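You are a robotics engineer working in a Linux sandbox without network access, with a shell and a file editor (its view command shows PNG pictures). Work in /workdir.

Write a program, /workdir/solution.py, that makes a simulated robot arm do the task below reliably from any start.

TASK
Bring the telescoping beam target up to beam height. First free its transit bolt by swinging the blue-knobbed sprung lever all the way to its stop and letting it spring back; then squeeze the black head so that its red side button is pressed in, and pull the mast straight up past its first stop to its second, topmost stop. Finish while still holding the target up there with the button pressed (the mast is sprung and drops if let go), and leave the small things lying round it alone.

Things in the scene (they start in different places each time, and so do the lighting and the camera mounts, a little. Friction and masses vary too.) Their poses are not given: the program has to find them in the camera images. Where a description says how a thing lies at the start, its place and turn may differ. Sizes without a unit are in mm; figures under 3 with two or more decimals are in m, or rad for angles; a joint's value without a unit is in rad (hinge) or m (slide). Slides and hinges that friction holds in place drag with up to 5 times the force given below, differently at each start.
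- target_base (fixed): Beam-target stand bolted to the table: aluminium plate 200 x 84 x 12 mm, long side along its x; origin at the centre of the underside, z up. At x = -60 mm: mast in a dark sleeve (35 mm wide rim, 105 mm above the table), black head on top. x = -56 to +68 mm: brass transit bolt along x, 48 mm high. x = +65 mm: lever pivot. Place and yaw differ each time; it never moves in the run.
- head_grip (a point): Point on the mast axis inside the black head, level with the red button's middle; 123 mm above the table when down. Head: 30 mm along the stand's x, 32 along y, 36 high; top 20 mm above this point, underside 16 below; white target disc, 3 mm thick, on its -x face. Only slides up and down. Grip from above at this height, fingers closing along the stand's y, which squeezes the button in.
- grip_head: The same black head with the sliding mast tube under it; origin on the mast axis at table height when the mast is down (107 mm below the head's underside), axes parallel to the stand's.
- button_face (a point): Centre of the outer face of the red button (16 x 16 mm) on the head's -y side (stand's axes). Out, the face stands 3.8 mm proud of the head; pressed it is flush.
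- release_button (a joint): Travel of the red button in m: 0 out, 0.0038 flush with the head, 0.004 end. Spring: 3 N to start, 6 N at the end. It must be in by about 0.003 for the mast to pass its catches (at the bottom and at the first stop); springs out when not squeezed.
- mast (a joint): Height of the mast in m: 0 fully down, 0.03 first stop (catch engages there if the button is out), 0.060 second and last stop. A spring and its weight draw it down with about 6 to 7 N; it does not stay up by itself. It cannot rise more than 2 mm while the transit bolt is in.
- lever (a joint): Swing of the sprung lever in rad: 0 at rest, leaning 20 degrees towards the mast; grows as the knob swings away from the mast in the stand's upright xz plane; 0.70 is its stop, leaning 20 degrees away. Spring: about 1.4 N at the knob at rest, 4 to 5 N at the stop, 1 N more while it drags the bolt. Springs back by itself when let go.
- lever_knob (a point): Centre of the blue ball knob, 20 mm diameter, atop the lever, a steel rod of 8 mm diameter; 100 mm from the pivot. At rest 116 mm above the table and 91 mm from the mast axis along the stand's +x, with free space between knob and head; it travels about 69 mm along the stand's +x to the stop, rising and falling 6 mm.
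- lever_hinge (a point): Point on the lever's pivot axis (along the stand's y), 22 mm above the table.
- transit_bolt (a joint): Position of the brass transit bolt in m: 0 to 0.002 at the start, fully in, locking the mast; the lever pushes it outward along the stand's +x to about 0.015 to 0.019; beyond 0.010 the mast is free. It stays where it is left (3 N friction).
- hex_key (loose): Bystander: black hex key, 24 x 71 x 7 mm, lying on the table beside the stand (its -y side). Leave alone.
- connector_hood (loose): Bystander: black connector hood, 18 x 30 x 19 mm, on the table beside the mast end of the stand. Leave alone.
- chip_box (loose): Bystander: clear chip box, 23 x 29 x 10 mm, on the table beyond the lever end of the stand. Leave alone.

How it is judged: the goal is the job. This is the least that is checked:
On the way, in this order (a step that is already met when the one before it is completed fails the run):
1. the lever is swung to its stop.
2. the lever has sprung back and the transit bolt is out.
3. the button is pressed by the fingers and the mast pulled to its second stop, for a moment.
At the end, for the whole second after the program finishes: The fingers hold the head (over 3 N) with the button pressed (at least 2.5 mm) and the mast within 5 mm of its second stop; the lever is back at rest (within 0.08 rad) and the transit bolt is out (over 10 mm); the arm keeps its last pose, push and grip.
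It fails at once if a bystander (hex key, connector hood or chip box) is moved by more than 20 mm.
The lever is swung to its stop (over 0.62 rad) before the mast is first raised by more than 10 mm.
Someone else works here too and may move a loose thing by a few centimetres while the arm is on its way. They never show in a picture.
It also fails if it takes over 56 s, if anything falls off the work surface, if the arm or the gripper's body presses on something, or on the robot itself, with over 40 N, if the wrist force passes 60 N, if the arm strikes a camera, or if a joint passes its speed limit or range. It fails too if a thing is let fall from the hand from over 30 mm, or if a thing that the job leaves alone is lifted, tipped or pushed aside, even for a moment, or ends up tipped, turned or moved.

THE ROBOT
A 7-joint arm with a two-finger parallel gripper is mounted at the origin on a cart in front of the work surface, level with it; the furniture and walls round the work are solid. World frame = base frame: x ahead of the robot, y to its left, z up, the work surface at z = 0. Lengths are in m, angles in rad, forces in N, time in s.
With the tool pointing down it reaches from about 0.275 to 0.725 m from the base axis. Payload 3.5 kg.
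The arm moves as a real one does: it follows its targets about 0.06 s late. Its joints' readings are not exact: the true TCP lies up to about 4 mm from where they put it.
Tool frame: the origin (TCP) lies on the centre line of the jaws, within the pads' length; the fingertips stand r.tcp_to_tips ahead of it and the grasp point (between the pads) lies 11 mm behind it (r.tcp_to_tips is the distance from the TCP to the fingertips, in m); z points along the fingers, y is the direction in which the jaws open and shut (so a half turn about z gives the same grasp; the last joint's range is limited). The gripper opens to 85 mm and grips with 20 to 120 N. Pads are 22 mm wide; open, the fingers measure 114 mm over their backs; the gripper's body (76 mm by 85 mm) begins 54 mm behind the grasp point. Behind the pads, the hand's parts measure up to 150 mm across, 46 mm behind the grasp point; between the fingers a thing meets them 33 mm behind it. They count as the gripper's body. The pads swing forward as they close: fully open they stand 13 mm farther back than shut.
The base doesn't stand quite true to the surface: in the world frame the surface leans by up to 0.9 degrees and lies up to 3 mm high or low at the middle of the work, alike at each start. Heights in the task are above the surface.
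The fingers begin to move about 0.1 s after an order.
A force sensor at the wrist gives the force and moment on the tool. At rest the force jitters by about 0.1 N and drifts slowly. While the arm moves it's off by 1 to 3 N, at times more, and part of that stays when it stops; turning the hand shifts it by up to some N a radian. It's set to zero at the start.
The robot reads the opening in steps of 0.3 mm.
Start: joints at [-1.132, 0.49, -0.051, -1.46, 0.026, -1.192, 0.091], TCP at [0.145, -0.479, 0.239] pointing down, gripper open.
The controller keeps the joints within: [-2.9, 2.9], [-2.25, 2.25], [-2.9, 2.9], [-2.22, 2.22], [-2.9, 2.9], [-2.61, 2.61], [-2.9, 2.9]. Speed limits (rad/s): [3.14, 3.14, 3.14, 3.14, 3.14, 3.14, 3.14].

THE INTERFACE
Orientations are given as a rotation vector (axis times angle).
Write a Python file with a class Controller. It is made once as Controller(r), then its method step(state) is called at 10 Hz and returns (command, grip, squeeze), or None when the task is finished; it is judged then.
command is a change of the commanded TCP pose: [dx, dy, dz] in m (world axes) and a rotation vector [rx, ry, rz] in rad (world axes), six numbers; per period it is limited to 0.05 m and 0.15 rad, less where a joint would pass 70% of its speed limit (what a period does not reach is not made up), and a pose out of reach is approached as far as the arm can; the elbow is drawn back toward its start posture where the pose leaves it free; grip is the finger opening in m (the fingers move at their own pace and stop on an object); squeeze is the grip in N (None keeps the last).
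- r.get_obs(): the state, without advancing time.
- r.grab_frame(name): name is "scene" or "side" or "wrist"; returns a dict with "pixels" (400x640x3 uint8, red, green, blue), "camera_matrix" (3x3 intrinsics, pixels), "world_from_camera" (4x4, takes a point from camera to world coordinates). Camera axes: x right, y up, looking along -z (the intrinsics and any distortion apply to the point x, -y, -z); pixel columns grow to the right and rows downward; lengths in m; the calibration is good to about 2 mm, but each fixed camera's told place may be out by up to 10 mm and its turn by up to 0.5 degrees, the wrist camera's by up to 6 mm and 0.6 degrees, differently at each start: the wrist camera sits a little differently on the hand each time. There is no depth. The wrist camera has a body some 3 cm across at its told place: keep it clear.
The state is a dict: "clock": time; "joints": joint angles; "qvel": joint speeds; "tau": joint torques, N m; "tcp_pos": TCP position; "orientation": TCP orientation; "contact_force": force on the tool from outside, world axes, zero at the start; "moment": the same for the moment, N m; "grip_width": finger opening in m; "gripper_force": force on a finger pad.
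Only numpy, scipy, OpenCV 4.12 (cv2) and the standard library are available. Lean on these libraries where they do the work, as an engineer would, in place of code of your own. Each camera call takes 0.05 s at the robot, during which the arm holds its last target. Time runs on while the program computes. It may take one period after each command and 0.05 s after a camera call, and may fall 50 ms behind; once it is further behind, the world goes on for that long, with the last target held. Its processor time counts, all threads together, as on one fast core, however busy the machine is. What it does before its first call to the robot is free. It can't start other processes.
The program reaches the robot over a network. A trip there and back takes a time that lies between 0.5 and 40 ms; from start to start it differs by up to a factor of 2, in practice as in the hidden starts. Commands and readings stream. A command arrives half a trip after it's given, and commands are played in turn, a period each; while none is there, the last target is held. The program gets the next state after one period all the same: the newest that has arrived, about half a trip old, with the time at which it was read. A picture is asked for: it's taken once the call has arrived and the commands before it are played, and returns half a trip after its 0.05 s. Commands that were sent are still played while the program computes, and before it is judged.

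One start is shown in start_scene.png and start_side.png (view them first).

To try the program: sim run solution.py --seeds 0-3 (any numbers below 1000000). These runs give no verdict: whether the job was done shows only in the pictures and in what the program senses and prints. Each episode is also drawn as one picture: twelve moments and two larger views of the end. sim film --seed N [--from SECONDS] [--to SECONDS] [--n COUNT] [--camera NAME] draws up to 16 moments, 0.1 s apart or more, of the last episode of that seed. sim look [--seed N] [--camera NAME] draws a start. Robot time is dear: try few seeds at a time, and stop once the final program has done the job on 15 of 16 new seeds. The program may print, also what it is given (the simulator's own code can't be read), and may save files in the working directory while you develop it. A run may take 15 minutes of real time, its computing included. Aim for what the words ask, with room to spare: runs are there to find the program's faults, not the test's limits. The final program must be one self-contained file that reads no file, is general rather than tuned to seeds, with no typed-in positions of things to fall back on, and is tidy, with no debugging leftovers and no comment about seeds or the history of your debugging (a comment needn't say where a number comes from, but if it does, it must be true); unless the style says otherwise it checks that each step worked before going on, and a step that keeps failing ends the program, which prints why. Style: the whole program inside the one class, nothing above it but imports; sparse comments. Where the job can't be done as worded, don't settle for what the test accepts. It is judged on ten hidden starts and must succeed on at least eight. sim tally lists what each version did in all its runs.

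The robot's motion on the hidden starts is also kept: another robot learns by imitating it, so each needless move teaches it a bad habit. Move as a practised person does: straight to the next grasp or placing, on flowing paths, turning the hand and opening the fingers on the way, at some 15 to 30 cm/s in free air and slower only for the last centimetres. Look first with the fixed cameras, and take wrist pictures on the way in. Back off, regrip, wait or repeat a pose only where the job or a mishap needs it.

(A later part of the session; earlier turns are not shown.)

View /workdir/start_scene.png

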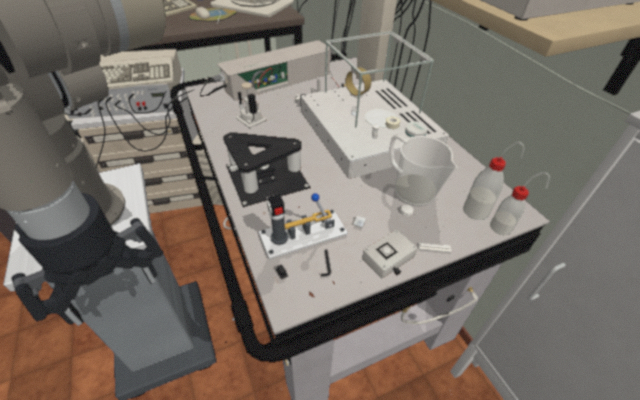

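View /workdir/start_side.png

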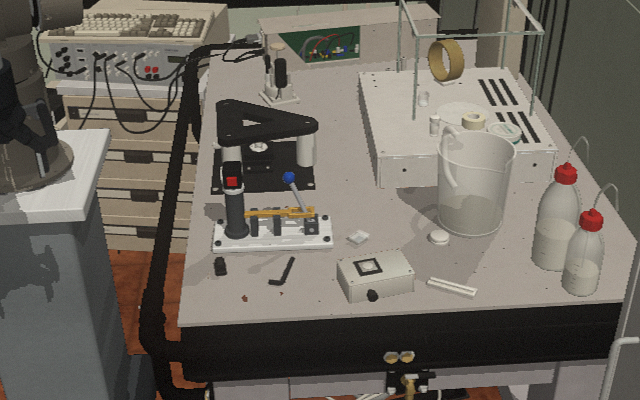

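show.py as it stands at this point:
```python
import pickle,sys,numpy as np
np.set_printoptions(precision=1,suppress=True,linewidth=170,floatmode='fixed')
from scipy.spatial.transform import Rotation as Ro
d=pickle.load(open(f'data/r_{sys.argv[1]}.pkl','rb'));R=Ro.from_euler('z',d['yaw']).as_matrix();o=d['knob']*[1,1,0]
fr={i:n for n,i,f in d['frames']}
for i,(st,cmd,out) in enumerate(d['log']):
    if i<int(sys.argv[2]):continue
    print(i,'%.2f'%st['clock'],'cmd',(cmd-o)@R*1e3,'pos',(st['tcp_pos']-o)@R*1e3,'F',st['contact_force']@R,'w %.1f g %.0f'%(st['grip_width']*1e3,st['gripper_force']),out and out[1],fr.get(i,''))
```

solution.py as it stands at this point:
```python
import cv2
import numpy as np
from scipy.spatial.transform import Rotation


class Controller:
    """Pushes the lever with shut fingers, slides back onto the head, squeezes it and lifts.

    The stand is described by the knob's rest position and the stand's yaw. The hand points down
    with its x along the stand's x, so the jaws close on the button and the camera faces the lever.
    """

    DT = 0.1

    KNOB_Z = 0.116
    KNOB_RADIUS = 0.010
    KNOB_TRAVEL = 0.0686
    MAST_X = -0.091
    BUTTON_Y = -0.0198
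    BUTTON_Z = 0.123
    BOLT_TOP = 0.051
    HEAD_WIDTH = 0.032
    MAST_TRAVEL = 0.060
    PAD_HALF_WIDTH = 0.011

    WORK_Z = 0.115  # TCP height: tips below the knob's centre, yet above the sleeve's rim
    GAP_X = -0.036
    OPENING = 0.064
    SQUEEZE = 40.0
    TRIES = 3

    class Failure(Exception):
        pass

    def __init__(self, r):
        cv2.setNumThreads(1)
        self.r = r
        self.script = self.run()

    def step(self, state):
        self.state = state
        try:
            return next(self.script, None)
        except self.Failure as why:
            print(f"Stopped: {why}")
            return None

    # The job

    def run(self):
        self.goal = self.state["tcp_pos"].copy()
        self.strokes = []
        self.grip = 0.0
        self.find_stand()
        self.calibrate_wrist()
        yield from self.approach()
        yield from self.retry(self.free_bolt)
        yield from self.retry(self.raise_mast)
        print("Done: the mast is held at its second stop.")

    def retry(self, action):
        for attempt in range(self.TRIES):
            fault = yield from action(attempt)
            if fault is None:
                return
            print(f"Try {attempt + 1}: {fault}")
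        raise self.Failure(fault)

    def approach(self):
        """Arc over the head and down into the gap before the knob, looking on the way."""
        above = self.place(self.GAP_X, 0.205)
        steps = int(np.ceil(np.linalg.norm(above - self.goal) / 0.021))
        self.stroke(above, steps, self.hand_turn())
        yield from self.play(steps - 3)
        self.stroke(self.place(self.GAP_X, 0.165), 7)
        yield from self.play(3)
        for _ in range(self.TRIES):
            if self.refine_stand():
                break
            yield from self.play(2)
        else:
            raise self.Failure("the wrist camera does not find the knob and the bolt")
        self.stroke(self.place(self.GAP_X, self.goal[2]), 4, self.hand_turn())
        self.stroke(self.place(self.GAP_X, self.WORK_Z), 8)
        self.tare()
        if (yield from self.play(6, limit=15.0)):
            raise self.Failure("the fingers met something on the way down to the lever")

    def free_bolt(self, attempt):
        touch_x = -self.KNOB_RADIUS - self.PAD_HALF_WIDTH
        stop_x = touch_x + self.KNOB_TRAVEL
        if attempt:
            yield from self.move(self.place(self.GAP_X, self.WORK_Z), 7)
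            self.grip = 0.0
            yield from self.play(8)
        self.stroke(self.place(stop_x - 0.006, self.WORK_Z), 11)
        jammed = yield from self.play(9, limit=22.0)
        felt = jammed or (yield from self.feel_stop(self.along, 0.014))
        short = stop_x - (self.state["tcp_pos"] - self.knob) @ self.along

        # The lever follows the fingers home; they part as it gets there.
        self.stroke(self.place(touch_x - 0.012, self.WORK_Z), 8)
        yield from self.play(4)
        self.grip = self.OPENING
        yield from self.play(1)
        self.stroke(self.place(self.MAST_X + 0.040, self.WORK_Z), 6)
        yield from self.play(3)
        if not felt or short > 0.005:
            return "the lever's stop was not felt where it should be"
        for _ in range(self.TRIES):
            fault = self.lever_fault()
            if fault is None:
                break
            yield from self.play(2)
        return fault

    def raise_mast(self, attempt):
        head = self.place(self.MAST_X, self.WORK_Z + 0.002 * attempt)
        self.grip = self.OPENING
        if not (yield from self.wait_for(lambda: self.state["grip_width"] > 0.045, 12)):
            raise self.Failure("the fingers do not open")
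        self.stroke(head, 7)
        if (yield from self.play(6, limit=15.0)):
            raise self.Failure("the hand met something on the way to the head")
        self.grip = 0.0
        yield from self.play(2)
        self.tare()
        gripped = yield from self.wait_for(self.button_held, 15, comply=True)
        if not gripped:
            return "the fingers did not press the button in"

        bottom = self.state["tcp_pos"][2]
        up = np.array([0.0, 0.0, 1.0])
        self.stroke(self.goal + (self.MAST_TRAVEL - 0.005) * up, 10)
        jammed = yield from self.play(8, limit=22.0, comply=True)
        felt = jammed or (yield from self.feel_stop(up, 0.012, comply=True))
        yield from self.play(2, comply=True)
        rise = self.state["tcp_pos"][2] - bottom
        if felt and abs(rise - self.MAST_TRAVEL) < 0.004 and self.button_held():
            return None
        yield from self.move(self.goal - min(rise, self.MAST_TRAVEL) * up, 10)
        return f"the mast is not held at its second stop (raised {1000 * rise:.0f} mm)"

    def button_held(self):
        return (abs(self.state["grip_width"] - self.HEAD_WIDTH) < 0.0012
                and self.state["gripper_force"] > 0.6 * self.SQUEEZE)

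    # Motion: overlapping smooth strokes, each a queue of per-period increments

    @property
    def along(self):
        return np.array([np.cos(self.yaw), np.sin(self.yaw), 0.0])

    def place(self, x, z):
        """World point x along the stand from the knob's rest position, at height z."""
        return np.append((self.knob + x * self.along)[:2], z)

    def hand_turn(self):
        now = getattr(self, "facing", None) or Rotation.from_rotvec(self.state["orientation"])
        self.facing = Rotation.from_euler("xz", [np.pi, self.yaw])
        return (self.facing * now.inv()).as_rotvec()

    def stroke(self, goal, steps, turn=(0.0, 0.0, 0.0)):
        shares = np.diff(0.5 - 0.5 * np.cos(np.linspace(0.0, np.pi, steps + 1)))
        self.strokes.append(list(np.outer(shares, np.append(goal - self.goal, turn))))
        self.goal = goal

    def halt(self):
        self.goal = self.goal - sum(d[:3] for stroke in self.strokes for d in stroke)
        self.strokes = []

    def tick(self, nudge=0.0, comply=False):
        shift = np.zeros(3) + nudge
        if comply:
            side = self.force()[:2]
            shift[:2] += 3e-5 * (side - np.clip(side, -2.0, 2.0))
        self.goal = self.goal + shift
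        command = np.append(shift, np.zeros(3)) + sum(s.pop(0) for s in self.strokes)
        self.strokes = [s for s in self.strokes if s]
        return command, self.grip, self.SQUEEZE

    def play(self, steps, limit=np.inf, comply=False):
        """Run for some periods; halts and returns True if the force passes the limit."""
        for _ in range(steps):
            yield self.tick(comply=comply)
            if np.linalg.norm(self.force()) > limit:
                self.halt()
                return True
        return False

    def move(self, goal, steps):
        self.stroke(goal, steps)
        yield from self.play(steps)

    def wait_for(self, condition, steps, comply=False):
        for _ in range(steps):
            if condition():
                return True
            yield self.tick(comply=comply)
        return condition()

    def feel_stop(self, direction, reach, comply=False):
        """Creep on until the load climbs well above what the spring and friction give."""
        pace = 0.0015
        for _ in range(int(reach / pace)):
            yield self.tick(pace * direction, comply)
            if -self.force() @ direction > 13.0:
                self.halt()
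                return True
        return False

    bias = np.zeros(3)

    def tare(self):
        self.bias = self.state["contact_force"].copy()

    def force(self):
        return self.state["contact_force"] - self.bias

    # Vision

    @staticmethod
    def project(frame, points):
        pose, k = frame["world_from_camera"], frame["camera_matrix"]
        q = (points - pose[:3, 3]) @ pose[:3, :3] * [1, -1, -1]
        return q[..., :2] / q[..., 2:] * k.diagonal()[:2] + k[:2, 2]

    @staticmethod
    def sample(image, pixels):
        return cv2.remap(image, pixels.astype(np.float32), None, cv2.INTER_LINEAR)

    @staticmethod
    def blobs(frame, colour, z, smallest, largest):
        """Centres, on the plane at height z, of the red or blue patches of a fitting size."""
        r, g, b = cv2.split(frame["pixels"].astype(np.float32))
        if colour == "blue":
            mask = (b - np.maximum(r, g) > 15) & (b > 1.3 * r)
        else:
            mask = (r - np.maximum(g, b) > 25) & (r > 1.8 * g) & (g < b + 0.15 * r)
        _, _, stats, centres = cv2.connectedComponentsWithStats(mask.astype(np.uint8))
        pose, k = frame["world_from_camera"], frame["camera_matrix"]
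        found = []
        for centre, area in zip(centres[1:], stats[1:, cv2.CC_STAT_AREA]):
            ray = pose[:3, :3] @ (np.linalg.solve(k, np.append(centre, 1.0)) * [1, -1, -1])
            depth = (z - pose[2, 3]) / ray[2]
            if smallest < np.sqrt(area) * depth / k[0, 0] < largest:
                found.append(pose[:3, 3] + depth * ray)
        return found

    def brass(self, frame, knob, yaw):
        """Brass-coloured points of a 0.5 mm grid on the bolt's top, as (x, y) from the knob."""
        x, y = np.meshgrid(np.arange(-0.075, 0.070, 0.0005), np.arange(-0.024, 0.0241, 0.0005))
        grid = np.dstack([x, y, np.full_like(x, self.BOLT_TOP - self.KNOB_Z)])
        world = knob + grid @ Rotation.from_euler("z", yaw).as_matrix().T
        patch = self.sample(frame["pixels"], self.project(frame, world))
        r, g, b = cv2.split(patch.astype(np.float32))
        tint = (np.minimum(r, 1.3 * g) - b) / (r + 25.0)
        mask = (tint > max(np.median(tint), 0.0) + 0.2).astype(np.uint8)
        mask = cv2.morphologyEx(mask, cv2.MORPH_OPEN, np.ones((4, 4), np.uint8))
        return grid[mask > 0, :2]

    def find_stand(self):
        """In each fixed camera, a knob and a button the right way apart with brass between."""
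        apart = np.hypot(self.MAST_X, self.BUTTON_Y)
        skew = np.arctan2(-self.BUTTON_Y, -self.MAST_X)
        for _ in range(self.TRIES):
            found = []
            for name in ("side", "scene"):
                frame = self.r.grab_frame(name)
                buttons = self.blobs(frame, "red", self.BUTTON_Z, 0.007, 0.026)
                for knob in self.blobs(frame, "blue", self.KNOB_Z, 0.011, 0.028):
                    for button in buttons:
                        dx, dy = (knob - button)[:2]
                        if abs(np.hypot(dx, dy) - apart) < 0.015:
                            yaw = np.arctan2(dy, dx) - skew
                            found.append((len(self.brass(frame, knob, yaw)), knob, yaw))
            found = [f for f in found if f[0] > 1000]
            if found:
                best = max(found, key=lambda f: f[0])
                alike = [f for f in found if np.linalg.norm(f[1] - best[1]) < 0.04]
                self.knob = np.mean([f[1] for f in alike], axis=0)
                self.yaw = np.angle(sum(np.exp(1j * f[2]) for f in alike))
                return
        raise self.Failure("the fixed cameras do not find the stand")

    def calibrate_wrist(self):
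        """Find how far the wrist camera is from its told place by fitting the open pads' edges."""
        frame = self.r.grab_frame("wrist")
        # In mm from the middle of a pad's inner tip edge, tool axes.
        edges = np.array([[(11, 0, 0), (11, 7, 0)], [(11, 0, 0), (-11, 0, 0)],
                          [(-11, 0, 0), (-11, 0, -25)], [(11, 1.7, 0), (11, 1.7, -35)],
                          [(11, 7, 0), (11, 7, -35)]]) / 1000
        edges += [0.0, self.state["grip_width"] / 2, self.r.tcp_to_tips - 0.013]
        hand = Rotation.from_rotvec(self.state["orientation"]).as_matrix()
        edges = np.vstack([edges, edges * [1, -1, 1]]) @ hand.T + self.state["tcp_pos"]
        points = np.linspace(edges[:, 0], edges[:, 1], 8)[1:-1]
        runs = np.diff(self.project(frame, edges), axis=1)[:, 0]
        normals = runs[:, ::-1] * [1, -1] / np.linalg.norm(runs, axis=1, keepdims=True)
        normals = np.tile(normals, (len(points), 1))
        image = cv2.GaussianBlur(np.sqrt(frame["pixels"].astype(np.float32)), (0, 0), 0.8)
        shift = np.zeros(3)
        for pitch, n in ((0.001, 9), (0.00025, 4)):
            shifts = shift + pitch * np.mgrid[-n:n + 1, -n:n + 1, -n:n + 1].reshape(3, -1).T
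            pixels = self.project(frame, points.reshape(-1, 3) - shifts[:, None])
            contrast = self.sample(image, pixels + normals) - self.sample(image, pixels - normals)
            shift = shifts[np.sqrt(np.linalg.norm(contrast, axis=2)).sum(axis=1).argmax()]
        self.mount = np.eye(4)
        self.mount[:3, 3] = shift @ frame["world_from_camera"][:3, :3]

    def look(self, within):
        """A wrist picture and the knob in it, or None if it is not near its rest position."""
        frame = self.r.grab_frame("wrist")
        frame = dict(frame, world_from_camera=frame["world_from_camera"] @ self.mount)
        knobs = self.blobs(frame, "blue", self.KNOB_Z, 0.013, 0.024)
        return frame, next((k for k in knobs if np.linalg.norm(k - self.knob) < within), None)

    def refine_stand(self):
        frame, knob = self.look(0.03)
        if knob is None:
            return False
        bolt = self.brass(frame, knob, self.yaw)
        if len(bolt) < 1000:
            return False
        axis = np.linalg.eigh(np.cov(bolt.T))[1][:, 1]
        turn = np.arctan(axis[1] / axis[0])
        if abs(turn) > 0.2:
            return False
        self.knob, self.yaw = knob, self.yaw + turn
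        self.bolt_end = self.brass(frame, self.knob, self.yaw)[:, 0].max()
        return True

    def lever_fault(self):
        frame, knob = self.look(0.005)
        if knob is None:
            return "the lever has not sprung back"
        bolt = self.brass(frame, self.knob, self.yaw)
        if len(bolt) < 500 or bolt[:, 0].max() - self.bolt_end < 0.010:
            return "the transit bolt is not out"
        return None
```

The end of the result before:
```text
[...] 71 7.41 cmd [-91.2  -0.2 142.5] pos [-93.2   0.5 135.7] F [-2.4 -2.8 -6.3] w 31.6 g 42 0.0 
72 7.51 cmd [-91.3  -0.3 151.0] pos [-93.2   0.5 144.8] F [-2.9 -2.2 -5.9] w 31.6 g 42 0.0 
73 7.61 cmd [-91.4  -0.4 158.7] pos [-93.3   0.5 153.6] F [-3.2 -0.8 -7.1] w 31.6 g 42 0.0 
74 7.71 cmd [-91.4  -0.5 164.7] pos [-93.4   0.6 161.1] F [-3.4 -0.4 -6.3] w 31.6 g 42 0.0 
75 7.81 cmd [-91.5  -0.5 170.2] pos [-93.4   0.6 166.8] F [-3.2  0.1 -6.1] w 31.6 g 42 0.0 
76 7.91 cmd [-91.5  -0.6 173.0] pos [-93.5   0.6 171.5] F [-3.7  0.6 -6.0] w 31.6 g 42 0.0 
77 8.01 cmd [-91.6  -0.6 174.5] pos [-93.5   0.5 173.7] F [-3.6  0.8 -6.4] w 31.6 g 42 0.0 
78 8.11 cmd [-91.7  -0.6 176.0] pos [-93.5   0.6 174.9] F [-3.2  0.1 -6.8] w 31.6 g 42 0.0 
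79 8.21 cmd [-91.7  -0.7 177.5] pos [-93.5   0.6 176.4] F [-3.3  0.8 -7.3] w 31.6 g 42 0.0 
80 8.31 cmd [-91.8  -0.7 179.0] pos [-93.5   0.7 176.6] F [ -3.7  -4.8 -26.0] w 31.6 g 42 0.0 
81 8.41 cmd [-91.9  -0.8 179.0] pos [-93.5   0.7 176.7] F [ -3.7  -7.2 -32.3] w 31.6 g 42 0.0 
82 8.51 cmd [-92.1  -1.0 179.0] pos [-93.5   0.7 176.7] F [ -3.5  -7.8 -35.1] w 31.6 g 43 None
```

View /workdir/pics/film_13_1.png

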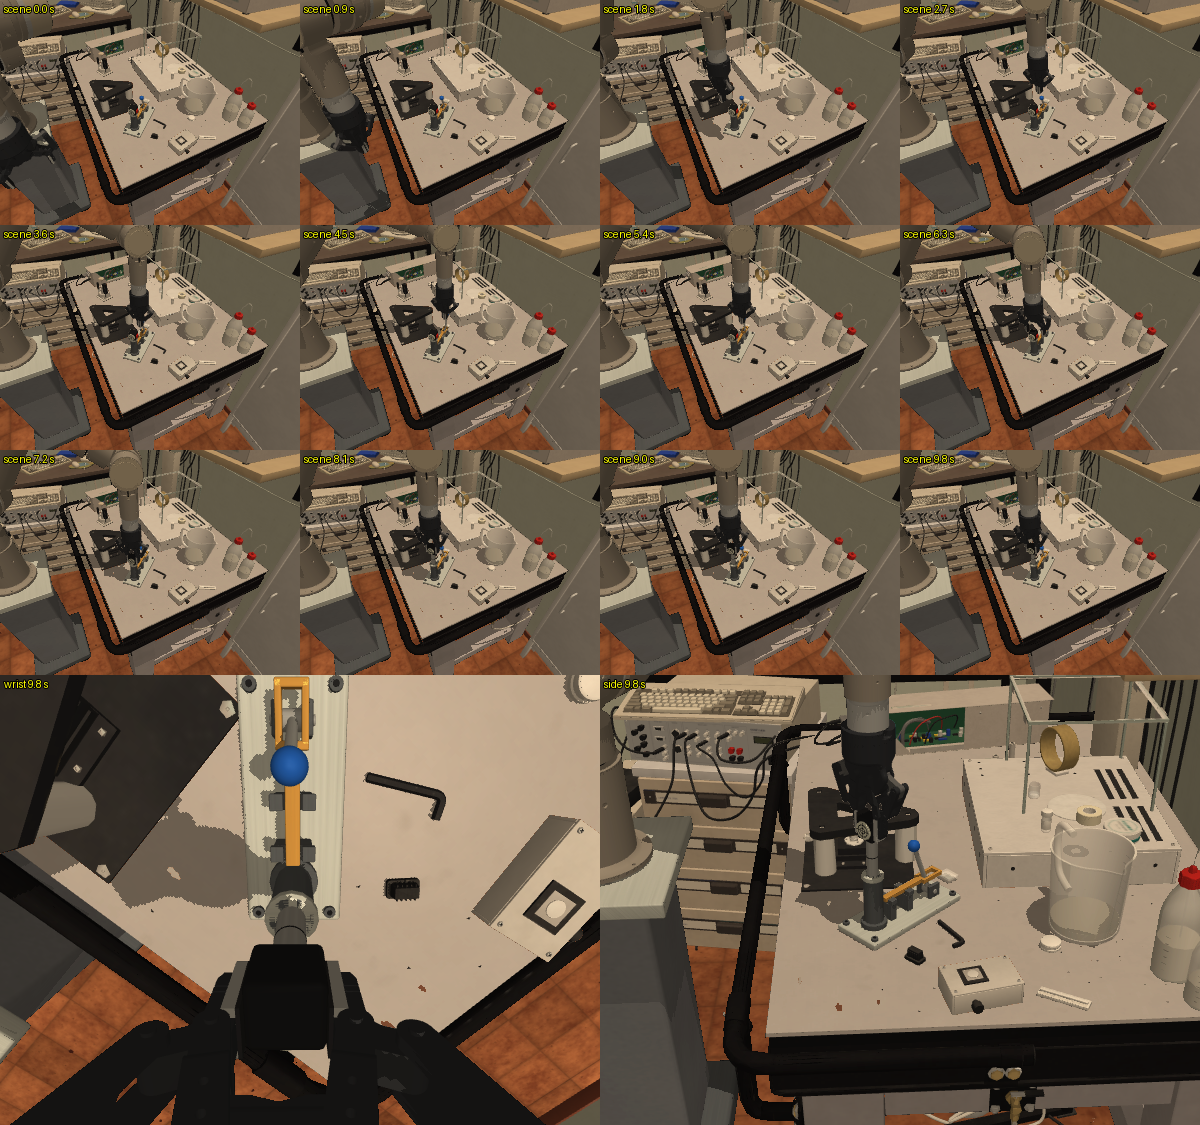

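```bash
cd /workdir; cat solution.py > touch.py; cat >> touch.py <<'E'

Base=Controller
class Controller(Base):
    def run(s):
        s.goal = s.state["tcp_pos"].copy(); s.strokes=[]; s.grip=0.0
        s.find_stand(); s.calibrate_wrist()
        s.stroke(s.place(-.06,.19),22,s.hand_turn())
        yield from s.play(23)
        s.refine_stand()
        s.stroke(s.place(s.MAST_X,.160),7,s.hand_turn())
        yield from s.play(9)
        s.tare()
        for i in range(25):
            yield s.tick(np.array([0,0,-.0008]))
            if s.force()[2]>4: break
        print('touch z err mm',round((s.state['tcp_pos'][2]-.151)*1000,1),s.force().round(1),s.knob.round(3),(s.mount[:3,3]*1000).round(1))
E
sim run touch.py --seeds 2-6 | grep -v drawn
```

```text
seed 2: ran (6.3 s, 0.05 s of it while the program computed)
  peaks (forces smoothed over 0.04 s; joint_speed as a share of its limit): {'wrist_N': 14.88, 'joint_speed': 0.14}
  printed:
    touch z err mm -1.6 [-2.   2.4 10.4] [ 0.553 -0.291  0.116] [-0.4  4.4 -1.1]
seed 3: ran (6.24 s)
  peaks (forces smoothed over 0.04 s; joint_speed as a share of its limit): {'wrist_N': 11.54, 'joint_speed': 0.17}
  printed:
    touch z err mm -1.9 [-0.8  1.7  5.5] [ 0.516 -0.268  0.116] [ 0.1  0.4 -5.2]
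seed 4: ran (6.24 s)
  peaks (forces smoothed over 0.04 s; joint_speed as a share of its limit): {'wrist_N': 16.29, 'joint_speed': 0.14}
  printed:
    touch z err mm -1.5 [-3.   3.  12.8] [ 0.562 -0.246  0.116] [ 0.  -2.1  1.4]
seed 5: ran (6.24 s)
  peaks (forces smoothed over 0.04 s; joint_speed as a share of its limit): {'wrist_N': 10.99, 'joint_speed': 0.14}
  printed:
    touch z err mm -2.1 [-0.6  1.3  6.8] [ 0.487 -0.254  0.116] [-1.  -4.7 -1.6]
seed 6: ran (6.25 s)
  peaks (forces smoothed over 0.04 s; joint_speed as a share of its limit): {'wrist_N': 9.48, 'joint_speed': 0.14}
  printed:
    touch z err mm -2.2 [-0.6  0.3  5.5] [ 0.488 -0.274  0.116] [-1.6  1.6 -7.1]
5 run
```

```bash
cd /workdir; python3 - <<'E'
s=open('solution.py').read()
a=s.index('    WORK_Z =');b=s.index('    # Vision')
new='''    WORK_Z = 0.114  # TCP height: tips below the knob's centre, yet above the sleeve's rim
    PUSH_Z = 0.109  # the push starts lower, as the knob rolls up along with the pads
    GAP_X = -0.036
    OPENING = 0.066
    SQUEEZE = 40.0
    TRIES = 3
    UP = np.array([0.0, 0.0, 1.0])

    class Failure(Exception):
        pass

    def __init__(self, r):
        cv2.setNumThreads(1)
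        self.r = r
        self.strokes = []
        self.grip = 0.0
        self.bias = np.zeros(3)
        self.script = self.run()

    def step(self, state):
        self.state = state
        try:
            return next(self.script, None)
        except self.Failure as why:
            print(f"Stopped: {why}")
            return None

    # The job

    def run(self):
        self.goal = self.state["tcp_pos"].copy()
        self.facing = Rotation.from_rotvec(self.state["orientation"])
        self.find_stand()
        self.calibrate_wrist()
        yield from self.approach()
        yield from self.retry(self.free_bolt)
        yield from self.retry(self.raise_mast)
        print("Done: the mast is held at its second stop.")

    def retry(self, action):
        for attempt in range(self.TRIES):
            fault = yield from action(attempt)
            if fault is None:
                return
            print(f"Try {attempt + 1}: {fault}")
        raise self.Failure(fault)

    def approach(self):
        """Arc over the head and down into the gap before the knob, looking on the way."""
        above = self.place(self.GAP_X, 0.205)
        steps = max(12, int(np.ceil(np.linalg.norm(above - self.goal) / 0.020)))
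        self.stroke(above, steps, self.hand_turn())
        yield from self.play(steps - 4)
        self.stroke(self.place(self.GAP_X, 0.165), 7)
        yield from self.play(3)
        if not (yield from self.wait_for(self.refine_stand, 5)):
            raise self.Failure("the wrist camera does not find the knob and the bolt")
        self.stroke(self.place(self.GAP_X, self.goal[2]), 4, self.hand_turn())
        self.stroke(self.place(self.GAP_X, self.PUSH_Z), 8)
        self.tare()
        if (yield from self.play(6, limit=15.0)):
            raise self.Failure("the fingers met something on the way down to the lever")

    def free_bolt(self, attempt):
        if attempt:
            self.stroke(self.place(self.GAP_X, self.PUSH_Z), 7)
            yield from self.play(7, limit=15.0)
            self.grip = 0.0
            yield from self.wait_for(lambda: self.state["grip_width"] < 0.003, 10)
        stop_x = self.KNOB_TRAVEL - self.KNOB_RADIUS - self.PAD_HALF_WIDTH
        self.stroke(self.place(stop_x - 0.004, self.WORK_Z), 11, arch=0.004)
        jammed = yield from self.play(9, limit=25.0)
        felt = jammed or (yield from self.feel_stop(self.along, 0.002))
        short = stop_x - (self.state["tcp_pos"] - self.knob) @ self.along

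        # The lever follows the fingers home; they part as it gets there and go on to the head.
        self.stroke(self.place(self.MAST_X, self.WORK_Z), 15)
        yield from self.play(5)
        self.grip = self.OPENING
        yield from self.play(4)
        fault = self.lever_fault()
        if fault:
            self.halt()
            yield from self.play(4)
            fault = self.lever_fault()
        if not felt or short > 0.004:
            self.halt()
            return "the lever's stop was not felt where it should be"
        return fault

    def raise_mast(self, attempt):
        self.grip = self.OPENING
        if not self.jaws_clear():
            self.halt()
            if not (yield from self.wait_for(self.jaws_clear, 10)):
                raise self.Failure("the fingers do not open")
        self.stroke(self.place(self.MAST_X, self.WORK_Z + 0.002 * attempt), 6)
        if (yield from self.play(5, limit=15.0)):
            raise self.Failure("the hand met something on the way to the head")
        self.grip = 0.0
        yield from self.play(2)
        self.tare()
        if not (yield from self.wait_for(self.button_held, 15, comply=True)):
            return "the fingers did not press the button in"

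        bottom = self.state["tcp_pos"][2]
        self.stroke(self.goal + (self.MAST_TRAVEL - 0.002) * self.UP, 10)
        jammed = yield from self.play(8, limit=22.0, comply=True)
        load = -self.force()[2]
        felt = jammed or (yield from self.feel_stop(self.UP, 0.0007, comply=True))
        for _ in range(4):  # ease off to a light pull against the stop
            excess = -self.force()[2] - min(load + 4.0, 13.0)
            yield self.tick(-2e-5 * max(excess, 0.0) * self.UP, comply=True)
        rise = self.state["tcp_pos"][2] - bottom
        loaded = -self.force()[2] > 3.0
        if felt and loaded and abs(rise - self.MAST_TRAVEL) < 0.003 and self.button_held():
            return None
        self.stroke(self.goal - min(rise, self.MAST_TRAVEL) * self.UP, 14)
        yield from self.play(14, limit=22.0, comply=True)
        return f"the mast was not held at its second stop (raised {1000 * rise:.0f} mm)"

    def jaws_clear(self):
        return self.state["grip_width"] > self.HEAD_WIDTH + 0.012

    def button_held(self):
        return (abs(self.state["grip_width"] - self.HEAD_WIDTH) < 0.001
                and self.state["gripper_force"] > 0.6 * self.SQUEEZE)

    # Motion: overlapping smooth strokes, each a queue of per-period increments

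    @property
    def along(self):
        return np.array([np.cos(self.yaw), np.sin(self.yaw), 0.0])

    def place(self, x, z):
        """World point x along the stand from the knob's rest position, at height z."""
        return np.append((self.knob + x * self.along)[:2], z)

    def hand_turn(self):
        before, self.facing = self.facing, Rotation.from_euler("xz", [np.pi, self.yaw])
        return (self.facing * before.inv()).as_rotvec()

    def stroke(self, goal, steps, turn=(0.0, 0.0, 0.0), arch=0.0):
        share = 0.5 - 0.5 * np.cos(np.linspace(0.0, np.pi, steps + 1))
        path = np.outer(share, np.append(goal - self.goal, turn))
        path[:, 2] += 4 * arch * share * (1 - share)
        self.strokes.append(list(np.diff(path, axis=0)))
        self.goal = goal

    def halt(self):
        self.goal = self.goal - sum(d[:3] for stroke in self.strokes for d in stroke)
        self.strokes = []

    def tick(self, nudge=0.0, comply=False):
        """The next command; with comply, the hand gives way to sideways force."""
        shift = np.zeros(3) + nudge
        if comply:
            side = self.force()[:2]
            shift[:2] += 4e-5 * (side - np.clip(side, -2.0, 2.0))
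        self.goal = self.goal + shift
        command = np.append(shift, np.zeros(3)) + sum(s.pop(0) for s in self.strokes)
        self.strokes = [s for s in self.strokes if s]
        return command, self.grip, self.SQUEEZE

    def play(self, steps, limit=np.inf, comply=False):
        """Run for some periods; halts and returns True if the force passes the limit."""
        for _ in range(steps):
            yield self.tick(comply=comply)
            if np.linalg.norm(self.force()) > limit:
                self.halt()
                return True
        return False

    def wait_for(self, condition, steps, comply=False):
        for _ in range(steps):
            if condition():
                return True
            yield self.tick(comply=comply)
        return condition()

    def feel_stop(self, direction, pace, comply=False):
        """Creep on until the hand stalls under a clearly higher load than it set out with."""
        load = -self.force() @ direction
        for _ in range(12):
            before = self.state["tcp_pos"]
            yield self.tick(pace * direction, comply)
            stalled = (self.state["tcp_pos"] - before) @ direction < 0.4 * pace
            extra = -self.force() @ direction - load
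            if (stalled and extra > 4.0) or extra > 12.0:
                self.halt()
                return True
        return False

    def tare(self):
        self.bias = self.state["contact_force"].copy()

    def force(self):
        return self.state["contact_force"] - self.bias

'''
s=s[:a]+new+s[b:]
s=s.replace('''        frame, knob = self.look(0.005)
''','''        frame, knob = self.look(0.005)
''')
open('solution.py','w').write(s)
E
cat solution.py devtail.py > dev.py; rm data/r_*; sim run dev.py --seeds 2-3; for f in data/r_*; do h=${f#data/r_}; echo $h; python3 show.py ${h%.pkl} 15; done
```

```text
seed 2: ran (9.51 s)
  peaks (forces smoothed over 0.04 s; joint_speed as a share of its limit): {'wrist_N': 33.61, 'joint_speed': 0.19}
  printed:
    Done: the mast is held at its second stop.
    f72a3a [ 0.5538 -0.2904  0.116 ] -13.0 [-0.4  4.4 -1.1]
seed 3: ran (9.4 s)
  peaks (forces smoothed over 0.04 s; joint_speed as a share of its limit): {'wrist_N': 28.68, 'joint_speed': 0.18}
  printed:
    Done: the mast is held at its second stop.
    23bc2b [ 0.5165 -0.2678  0.116 ] 22.2 [ 0.1  0.4 -5.2]
seed 2 drawn, picture: /workdir/pics/film_20_2.png
seed 3 drawn, picture: /workdir/pics/film_20_3.png
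2 run
23bc2b.pkl
15 1.68 cmd [-92.5 -13.2 210.0] pos [-107.4  -13.7  212.5] F [ 0.8 -0.7  0.6] w 0.0 g 0 0.0 
16 1.77 cmd [-72.8 -10.8 208.2] pos [-85.4 -10.8 210.4] F [ 0.5 -0.2  0.2] w 0.0 g 0 0.0 
17 1.88 cmd [-56.9  -8.8 204.9] pos [-66.8  -8.6 208.3] F [ 0.2 -1.0 -1.2] w 0.0 g 0 0.0 
18 1.98 cmd [-45.3  -7.3 198.3] pos [-52.4  -6.7 204.2] F [ 0.1 -0.7  0.8] w 0.0 g 0 0.0 
19 2.08 cmd [-38.3  -6.4 189.7] pos [-42.7  -5.4 196.4] F [-1.1  0.9  0.4] w 0.0 g 0 0.0 wrist
20 2.23 cmd [-35.9  -5.2 178.4] pos [-37.3  -5.7 186.6] F [-0.8 -0.8  1.9] w 0.0 g 0 0.0 
21 2.33 cmd [-35.9  -3.1 164.3] pos [-35.6  -6.6 176.1] F [1.1 0.2 0.0] w 0.0 g 0 0.0 
22 2.43 cmd [-36.0  -0.9 149.7] pos [-37.3  -3.9 160.6] F [-1.1 -0.5  1.2] w 0.0 g 0 0.0 
23 2.53 cmd [-36.0  -0.0 137.0] pos [-37.4  -1.4 145.9] F [-1.0  0.2  0.3] w 0.0 g 0 0.0 
24 2.63 cmd [-36.0  -0.0 126.3] pos [-37.3  -0.8 133.8] F [ 0.5 -0.0 -1.5] w 0.0 g 0 0.0 
25 2.73 cmd [-36.0  -0.0 117.2] pos [-37.2  -0.6 123.5] F [0.2 0.0 0.0] w 0.0 g 0 0.0 
26 2.83 cmd [-34.4  -0.0 111.6] pos [-37.3  -0.2 115.0] F [-0.6  0.2 -0.3] w 0.0 g 0 0.0 
27 2.93 cmd [-29.7  -0.0 110.6] pos [-36.1   1.3 109.9] F [-2.0  0.8 -1.4] w 0.0 g 0 0.0 
28 3.03 cmd [-22.3  -0.0 112.1] pos [-29.2   0.6 110.5] F [-1.5 -0.2 -0.9] w 0.0 g 0 0.0 
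29 3.13 cmd [-12.7   0.0 113.8] pos [-20.2  -0.1 113.5] F [-4.2  0.9  2.0] w 0.0 g 2 0.0 
30 3.23 cmd [ -1.9  -0.0 115.1] pos [-12.6  -0.4 115.7] F [-10.0   1.0   8.1] w 0.0 g 4 0.0 
31 3.33 cmd [  9.5   0.0 115.8] pos [ -1.4  -0.6 116.6] F [-7.8  0.2  7.0] w 0.0 g 4 0.0 
32 3.43 cmd [ 20.3   0.0 115.8] pos [  9.5  -0.8 116.9] F [-8.6  1.3  7.4] w 0.0 g 3 0.0 
33 3.53 cmd [ 29.9   0.0 115.4] pos [ 20.4  -0.7 116.7] F [-7.4  0.9  6.8] w 0.0 g 4 0.0 
34 3.63 cmd [ 37.3   0.0 114.8] pos [ 29.3  -0.7 116.1] F [-7.2 -0.3  6.9] w 0.0 g 4 0.0 
35 3.73 cmd [ 44.0   0.0 114.2] pos [ 36.1  -0.7 115.3] F [-7.7  0.4  7.9] w 0.0 g 4 0.0 
36 3.83 cmd [ 47.6   0.0 114.0] pos [ 41.9  -0.6 114.5] F [-7.5 -0.7  5.0] w 0.0 g 4 0.0 
37 3.93 cmd [ 49.6   0.0 114.0] pos [ 45.2  -0.5 113.9] F [-8.3 -2.3  2.8] w 0.0 g 4 0.0 
38 4.03 cmd [ 51.6   0.0 114.0] pos [ 46.2  -0.6 113.7] F [-9.5 -1.4  1.0] w 0.0 g 4 0.0 
39 4.13 cmd [ 53.6   0.0 114.0] pos [ 47.5  -0.5 113.5] F [-12.0  -1.9   0.2] w 0.0 g 6 0.0 
40 4.23 cmd [ 55.6   0.0 114.0] pos [ 47.8  -0.6 113.4] F [-15.7  -0.5   2.2] w 0.0 g 8 0.0 
41 4.33 cmd [ 54.0   0.0 114.0] pos [ 48.1  -0.7 113.3] F [-17.7  -0.1   4.8] w 0.0 g 9 0.0 
42 4.43 cmd [ 49.3   0.0 114.0] pos [ 47.6  -0.7 113.3] F [-11.9   0.7   7.6] w 0.0 g 6 0.0 
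43 4.53 cmd [ 41.6   0.0 114.0] pos [ 46.0  -0.3 113.2] F [-3.7 -1.7  2.6] w 0.0 g 2 0.0 
44 4.63 cmd [ 31.3   0.0 114.0] pos [ 38.5   0.7 113.1] F [-3.7 -0.3  2.7] w 0.0 g 2 0.0 
45 4.73 cmd [ 19.0   0.0 114.0] pos [ 26.5   0.9 113.5] F [-2.8  0.0  2.2] w 0.0 g 2 0.066 
46 4.83 cmd [  5.0   0.0 114.0] pos [ 13.0   1.0 113.6] F [-2.6  0.6 -3.8] w 0.0 g 1 0.066 
47 4.93 cmd [-10.0   0.0 114.0] pos [ -1.1   1.4 113.6] F [-1.6  0.9 -1.7] w 12.1 g 1 0.066 
48 5.03 cmd [-25.4   0.0 114.0] pos [-15.7   0.6 114.2] F [ 0.1 -0.2 -1.0] w 27.1 g 0 0.066 
49 5.13 cmd [-40.4   0.0 114.0] pos [-30.7   0.6 114.4] F [ 0.3 -0.3 -0.3] w 42.1 g 0 0.066 wrist
50 5.29 cmd [-40.4   0.0 114.0] pos [-43.6  -0.2 115.0] F [-0.7 -1.1 -0.6] w 64.9 g 0 0.066 
51 5.39 cmd [-43.7   0.0 114.0] pos [-41.0   0.8 115.1] F [0.3 0.4 0.2] w 65.9 g 0 0.066 
52 5.49 cmd [-53.0   0.0 114.0] pos [-45.3  -0.2 114.4] F [ 0.9 -0.5 -0.6] w 65.9 g 0 0.066 
53 5.59 cmd [-65.7   0.0 114.0] pos [-57.2   0.8 113.3] F [ 0.1  0.2 -0.8] w 65.9 g 0 0.066 
54 5.69 cmd [-78.3   0.0 114.0] pos [-71.9   0.4 114.0] F [-1.0  0.7  0.5] w 65.9 g 0 0.066 
55 5.79 cmd [-87.6   0.0 114.0] pos [-84.2  -0.1 114.7] F [-1.3 -0.0 -0.7] w 65.9 g 0 0.0 
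56 5.89 cmd [-91.0   0.0 114.0] pos [-91.7  -0.2 114.8] F [-1.8  0.9 -0.2] w 65.9 g 0 0.0 
57 5.99 cmd [-91.0   0.0 114.0] pos [-92.9  -0.0 114.7] F [-0.5  0.3 -0.6] w 54.1 g 0 0.0 
58 6.09 cmd [-91.0   0.0 114.0] pos [-93.1   0.0 114.8] F [-1.1 -1.8  2.1] w 39.1 g 2 0.0 
59 6.19 cmd [-91.0  -0.0 114.0] pos [-93.0  -0.3 115.6] F [-4.6  0.5 10.6] w 31.6 g 43 0.0 
60 6.29 cmd [-91.1   0.0 115.4] pos [-93.0  -0.3 115.7] F [-3.2 -0.2  3.9] w 31.6 g 42 0.0 
61 6.39 cmd [-91.1   0.0 119.5] pos [-93.1  -0.2 116.1] F [-0.9 -5.2 -6.6] w 31.6 g 41 0.0 
62 6.49 cmd [-91.1  -0.1 126.0] pos [-93.1  -0.2 120.2] F [-1.5 -5.7 -6.6] w 31.6 g 41 0.0 
63 6.59 cmd [-91.2  -0.2 134.0] pos [-93.2  -0.2 127.4] F [-1.3 -4.6 -5.7] w 31.6 g 41 0.0 
64 6.69 cmd [-91.2  -0.3 143.0] pos [-93.3  -0.2 136.1] F [-1.4 -3.8 -7.2] w 31.6 g 41 0.0 
65 6.79 cmd [-91.3  -0.4 152.0] pos [-93.4  -0.3 145.9] F [-2.5 -4.1 -7.5] w 31.6 g 41 0.0 
66 6.89 cmd [-91.3  -0.5 160.0] pos [-93.4  -0.3 155.1] F [-3.9 -3.9 -7.7] w 31.6 g 41 0.0 
67 6.99 cmd [-91.4  -0.7 166.5] pos [-93.5  -0.3 162.8] F [-3.7 -3.4 -7.3] w 31.6 g 41 0.0 
68 7.09 cmd [-91.4  -0.8 171.3] pos [-93.6  -0.3 168.7] F [-3.9 -2.9 -6.7] w 31.6 g 41 0.0 
69 7.19 cmd [-91.4  -0.8 173.4] pos [-93.6  -0.3 172.7] F [-5.3 -1.9 -6.8] w 31.6 g 41 0.0 
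70 7.29 cmd [-91.5  -0.9 174.1] pos [-93.6  -0.3 174.1] F [-5.1 -2.2 -7.1] w 31.6 g 41 0.0 
71 7.39 cmd [-91.6  -0.9 174.8] pos [-93.6  -0.3 174.4] F [-5.2 -2.1 -7.3] w 31.6 g 41 0.0 
72 7.49 cmd [-91.7  -1.0 175.5] pos [-93.6  -0.3 175.1] F [-5.1 -1.9 -7.1] w 31.6 g 41 0.0 
73 7.59 cmd [-91.8  -1.0 176.2] pos [-93.6  -0.3 175.6] F [-5.3 -1.5 -7.2] w 31.6 g 41 0.0 
74 7.69 cmd [-91.9  -1.1 176.9] pos [-93.6  -0.3 175.8] F [ -4.8  -3.8 -16.5] w 31.6 g 41 0.0 
75 7.79 cmd [-91.9  -1.2 176.8] pos [-93.6  -0.3 175.8] F [ -4.3  -5.4 -22.4] w 31.6 g 41 0.0 
76 7.89 cmd [-92.0  -1.4 176.6] pos [-93.7  -0.3 175.9] F [ -3.9  -6.0 -25.3] w 31.6 g 42 0.0 
77 7.99 cmd [-92.1  -1.6 176.3] pos [-93.6  -0.3 175.9] F [ -3.4  -6.5 -28.2] w 31.6 g 42 0.0 
78 8.09 cmd [-92.2  -1.8 176.0] pos [-93.6  -0.3 175.9] F [ -3.2  -5.4 -25.7] w 31.6 g 42 None 
f72a3a.pkl
15 1.68 cmd [-110.9  -54.1  212.8] pos [-124.7  -64.7  215.3] F [ 0.5  0.8 -0.5] w 0.0 g 0 0.0 
16 1.77 cmd [-92.8 -37.8 210.9] pos [-105.5  -47.1  213.1] F [ 0.2  0.2 -0.5] w 0.0 g 0 0.0 
17 1.88 cmd [-76.8 -23.4 209.2] pos [-88.0 -31.8 211.0] F [ 0.2 -0.1  1.0] w 0.0 g 0 0.0 
18 1.98 cmd [-63.3 -11.1 207.7] pos [-72.8 -18.6 208.8] F [-1.0  1.2 -1.2] w 0.0 g 0 0.0 
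19 2.08 cmd [-52.4  -1.3 204.6] pos [-60.0  -7.6 206.9] F [ 1.0  0.6 -0.6] w 0.0 g 0 0.0 
20 2.17 cmd [-44.5   5.8 198.2] pos [-50.2   1.0 202.9] F [0.5 1.5 0.4] w 0.0 g 0 0.0 
21 2.27 cmd [-39.7  10.1 189.6] pos [-44.2   7.2 195.3] F [0.9 0.3 0.3] w 0.0 g 0 0.0 wrist
22 2.44 cmd [-37.8   9.9 178.4] pos [-39.2  10.4 186.7] F [-1.1 -0.1  1.8] w 0.0 g 0 0.0 
23 2.54 cmd [-37.1   5.8 164.3] pos [-36.2   7.5 176.4] F [0.5 1.0 1.2] w 0.0 g 0 0.0 
24 2.64 cmd [-36.3   1.7 149.7] pos [-37.9   2.8 159.4] F [-0.5 -0.6 -0.7] w 0.0 g 0 0.0 
25 2.74 cmd [-36.0   0.0 137.0] pos [-37.9  -0.5 144.0] F [ 0.4  1.1 -1.3] w 0.0 g 0 0.0 
26 2.84 cmd [-36.0   0.0 126.3] pos [-37.7  -2.0 132.2] F [-0.3 -0.1 -1.1] w 0.0 g 0 0.0 
27 2.94 cmd [-36.0   0.0 117.2] pos [-37.3  -0.9 122.7] F [-0.3  0.7 -0.3] w 0.0 g 0 0.0 
28 3.04 cmd [-34.4   0.0 111.6] pos [-37.1  -0.5 114.9] F [ 0.3 -0.0  0.1] w 0.0 g 0 0.0 
29 3.14 cmd [-29.7  -0.0 110.6] pos [-36.2  -0.2 109.7] F [-0.9 -0.1 -0.7] w 0.0 g 0 0.0 
30 3.24 cmd [-22.3  -0.0 112.1] pos [-29.5  -0.5 110.6] F [-0.1 -0.4 -0.5] w 0.0 g 0 0.0 
31 3.34 cmd [-12.7   0.0 113.8] pos [-20.7  -1.5 113.5] F [-2.2  0.6  3.6] w 0.0 g 1 0.0 
32 3.44 cmd [ -1.9  -0.0 115.1] pos [-11.4  -1.5 115.2] F [-5.7  1.1  5.1] w 0.0 g 2 0.0 
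33 3.54 cmd [  9.5  -0.0 115.8] pos [ -0.2  -1.5 116.1] F [-3.4  1.5  4.5] w 0.0 g 2 0.0 
34 3.64 cmd [ 20.3  -0.0 115.8] pos [ 11.1  -1.4 116.4] F [-4.4 -0.3  4.9] w 0.0 g 2 0.0 
35 3.74 cmd [ 29.9   0.0 115.4] pos [ 21.6  -1.4 116.0] F [-4.3  0.0  4.2] w 0.0 g 2 0.0 
36 3.84 cmd [ 37.3   0.0 114.8] pos [ 30.4  -1.3 115.1] F [-5.0  0.6  5.2] w 0.0 g 2 0.0 
37 3.94 cmd [ 44.0  -0.0 114.2] pos [ 37.2  -1.3 114.3] F [-4.3  1.4  4.1] w 0.0 g 2 0.0 
38 4.04 cmd [ 47.6   0.0 114.0] pos [ 42.9  -1.2 113.3] F [-3.7  0.1  2.9] w 0.0 g 2 0.0 
39 4.14 cmd [ 49.6   0.0 114.0] pos [ 45.7  -1.1 112.9] F [-5.9 -0.7  0.6] w -0.0 g 3 0.0 
40 4.24 cmd [ 51.6   0.0 114.0] pos [ 46.8  -1.1 112.8] F [-7.3 -0.5 -1.9] w -0.0 g 4 0.0 
41 4.34 cmd [ 53.6   0.0 114.0] pos [ 47.4  -1.2 112.6] F [-12.7   0.7   0.7] w -0.0 g 6 0.0 
42 4.44 cmd [ 52.0   0.0 114.0] pos [ 47.7  -1.2 112.4] F [-16.0   1.2   5.2] w -0.0 g 8 0.0 
43 4.54 cmd [ 47.3   0.0 114.0] pos [ 47.3  -1.2 112.2] F [-10.4   0.1   9.1] w -0.0 g 5 0.0 
44 4.64 cmd [ 39.8   0.0 114.0] pos [ 44.1  -0.9 112.4] F [-2.7 -0.5  3.6] w -0.0 g 2 0.0 
45 4.74 cmd [ 29.7   0.0 114.0] pos [ 35.7  -0.7 112.7] F [-2.4 -0.1  3.6] w -0.0 g 2 0.0 
46 4.84 cmd [ 17.5   0.0 114.0] pos [ 24.9  -0.6 112.9] F [-2.7  1.3  2.7] w -0.0 g 2 0.066 
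47 4.94 cmd [  3.6   0.0 114.0] pos [ 12.0  -0.6 112.8] F [-1.9 -0.9 -2.7] w -0.0 g 1 0.066 
48 5.04 cmd [-11.1   0.0 114.0] pos [ -2.1  -0.8 113.0] F [-3.0 -0.7 -1.0] w 12.1 g 1 0.066 
49 5.14 cmd [-26.3   0.0 114.0] pos [-16.1  -0.1 113.5] F [-0.2 -0.4 -0.2] w 27.1 g 0 0.066 
50 5.24 cmd [-41.0   0.0 114.0] pos [-30.9  -0.2 114.0] F [ 0.1  0.6 -0.3] w 42.1 g 0 0.066 wrist
51 5.40 cmd [-41.0   0.0 114.0] pos [-42.4  -1.0 115.0] F [-0.2  0.3  0.4] w 64.9 g 0 0.066 
52 5.50 cmd [-44.4   0.0 114.0] pos [-41.0   0.3 115.0] F [-0.3  0.5  0.3] w 65.9 g 0 0.066 
53 5.60 cmd [-53.5   0.0 114.0] pos [-46.1  -0.0 113.2] F [ 0.4  1.3 -0.1] w 65.9 g 0 0.066 
54 5.70 cmd [-66.0   0.0 114.0] pos [-58.4  -0.5 113.0] F [ 0.7  0.4 -0.0] w 65.9 g 0 0.066 
55 5.80 cmd [-78.5   0.0 114.0] pos [-71.2  -0.7 113.8] F [ 0.3  0.4 -0.2] w 65.9 g 0 0.066 
56 5.90 cmd [-87.7   0.0 114.0] pos [-83.0  -0.8 114.3] F [-0.1 -0.4  0.2] w 65.9 g 0 0.0 
57 6.00 cmd [-91.0   0.0 114.0] pos [-90.6  -0.9 114.6] F [-1.1  0.0 -0.1] w 65.9 g 0 0.0 
58 6.10 cmd [-91.0   0.0 114.0] pos [-92.1  -0.7 114.6] F [-0.4  0.4 -0.3] w 54.1 g 0 0.0 
59 6.20 cmd [-91.0   0.0 114.0] pos [-92.2  -0.3 114.7] F [-0.0 -0.4  1.9] w 39.1 g 2 0.0 
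60 6.30 cmd [-91.0   0.0 114.0] pos [-92.1  -0.4 115.4] F [-4.0 -2.3  7.5] w 31.6 g 42 0.0 
61 6.40 cmd [-91.1  -0.0 115.4] pos [-92.2  -0.4 115.4] F [-2.7 -0.7  3.7] w 31.6 g 42 0.0 
62 6.50 cmd [-91.1  -0.0 119.5] pos [-92.3  -0.5 115.7] F [ 2.9 -3.0 -6.4] w 31.6 g 41 0.0 
63 6.60 cmd [-91.1  -0.1 126.0] pos [-92.4  -0.5 120.0] F [ 3.4 -3.4 -6.8] w 31.6 g 41 0.0 
64 6.70 cmd [-91.0  -0.2 134.0] pos [-92.4  -0.5 128.0] F [ 2.9 -1.1 -7.2] w 31.6 g 41 0.0 
65 6.80 cmd [-91.0  -0.2 143.0] pos [-92.4  -0.6 137.2] F [ 2.9 -0.4 -6.6] w 31.6 g 41 0.0 
66 6.90 cmd [-90.9  -0.2 152.0] pos [-92.5  -0.7 146.6] F [ 0.7 -1.4 -6.0] w 31.6 g 41 0.0 
67 7.00 cmd [-90.9  -0.2 160.0] pos [-92.5  -0.7 155.4] F [ 0.7 -1.1 -6.5] w 31.6 g 41 0.0 
68 7.10 cmd [-90.9  -0.2 166.5] pos [-92.6  -0.8 163.0] F [-0.9 -0.7 -6.1] w 31.6 g 41 0.0 
69 7.20 cmd [-90.9  -0.2 171.3] pos [-92.6  -0.8 168.7] F [-1.3 -1.0 -6.5] w 31.6 g 41 0.0 
70 7.30 cmd [-90.9  -0.2 173.4] pos [-92.6  -0.8 172.6] F [-2.3 -0.7 -6.0] w 31.6 g 41 0.0 
71 7.40 cmd [-90.9  -0.2 174.1] pos [-92.6  -0.8 173.9] F [-2.6 -0.8 -6.7] w 31.6 g 41 0.0 
72 7.50 cmd [-90.9  -0.2 174.8] pos [-92.6  -0.8 174.3] F [-2.2 -1.1 -7.0] w 31.6 g 41 0.0 
73 7.60 cmd [-91.0  -0.2 175.5] pos [-92.6  -0.8 174.9] F [-2.6 -1.3 -6.8] w 31.6 g 41 0.0 
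74 7.70 cmd [-91.0  -0.2 176.2] pos [-92.7  -0.8 175.5] F [ -1.4  -2.3 -11.7] w 31.6 g 41 0.0 
75 7.80 cmd [-91.0  -0.2 176.9] pos [-92.7  -0.7 175.6] F [ -0.2  -4.3 -20.5] w 31.6 g 41 0.0 
76 7.90 cmd [-90.9  -0.3 176.7] pos [-92.7  -0.7 175.6] F [  1.1  -5.4 -27.9] w 31.6 g 42 0.0 
77 8.00 cmd [-90.9  -0.5 176.3] pos [-92.7  -0.8 175.7] F [  2.5  -5.6 -30.4] w 31.6 g 42 0.0 
78 8.10 cmd [-90.9  -0.6 175.9] pos [-92.8  -0.7 175.7] F [  3.3  -5.7 -32.2] w 31.6 g 42 0.0 
79 8.20 cmd [-90.8  -0.8 175.5] pos [-92.8  -0.8 175.7] F [  3.4  -5.1 -32.1] w 31.6 g 43 None
```

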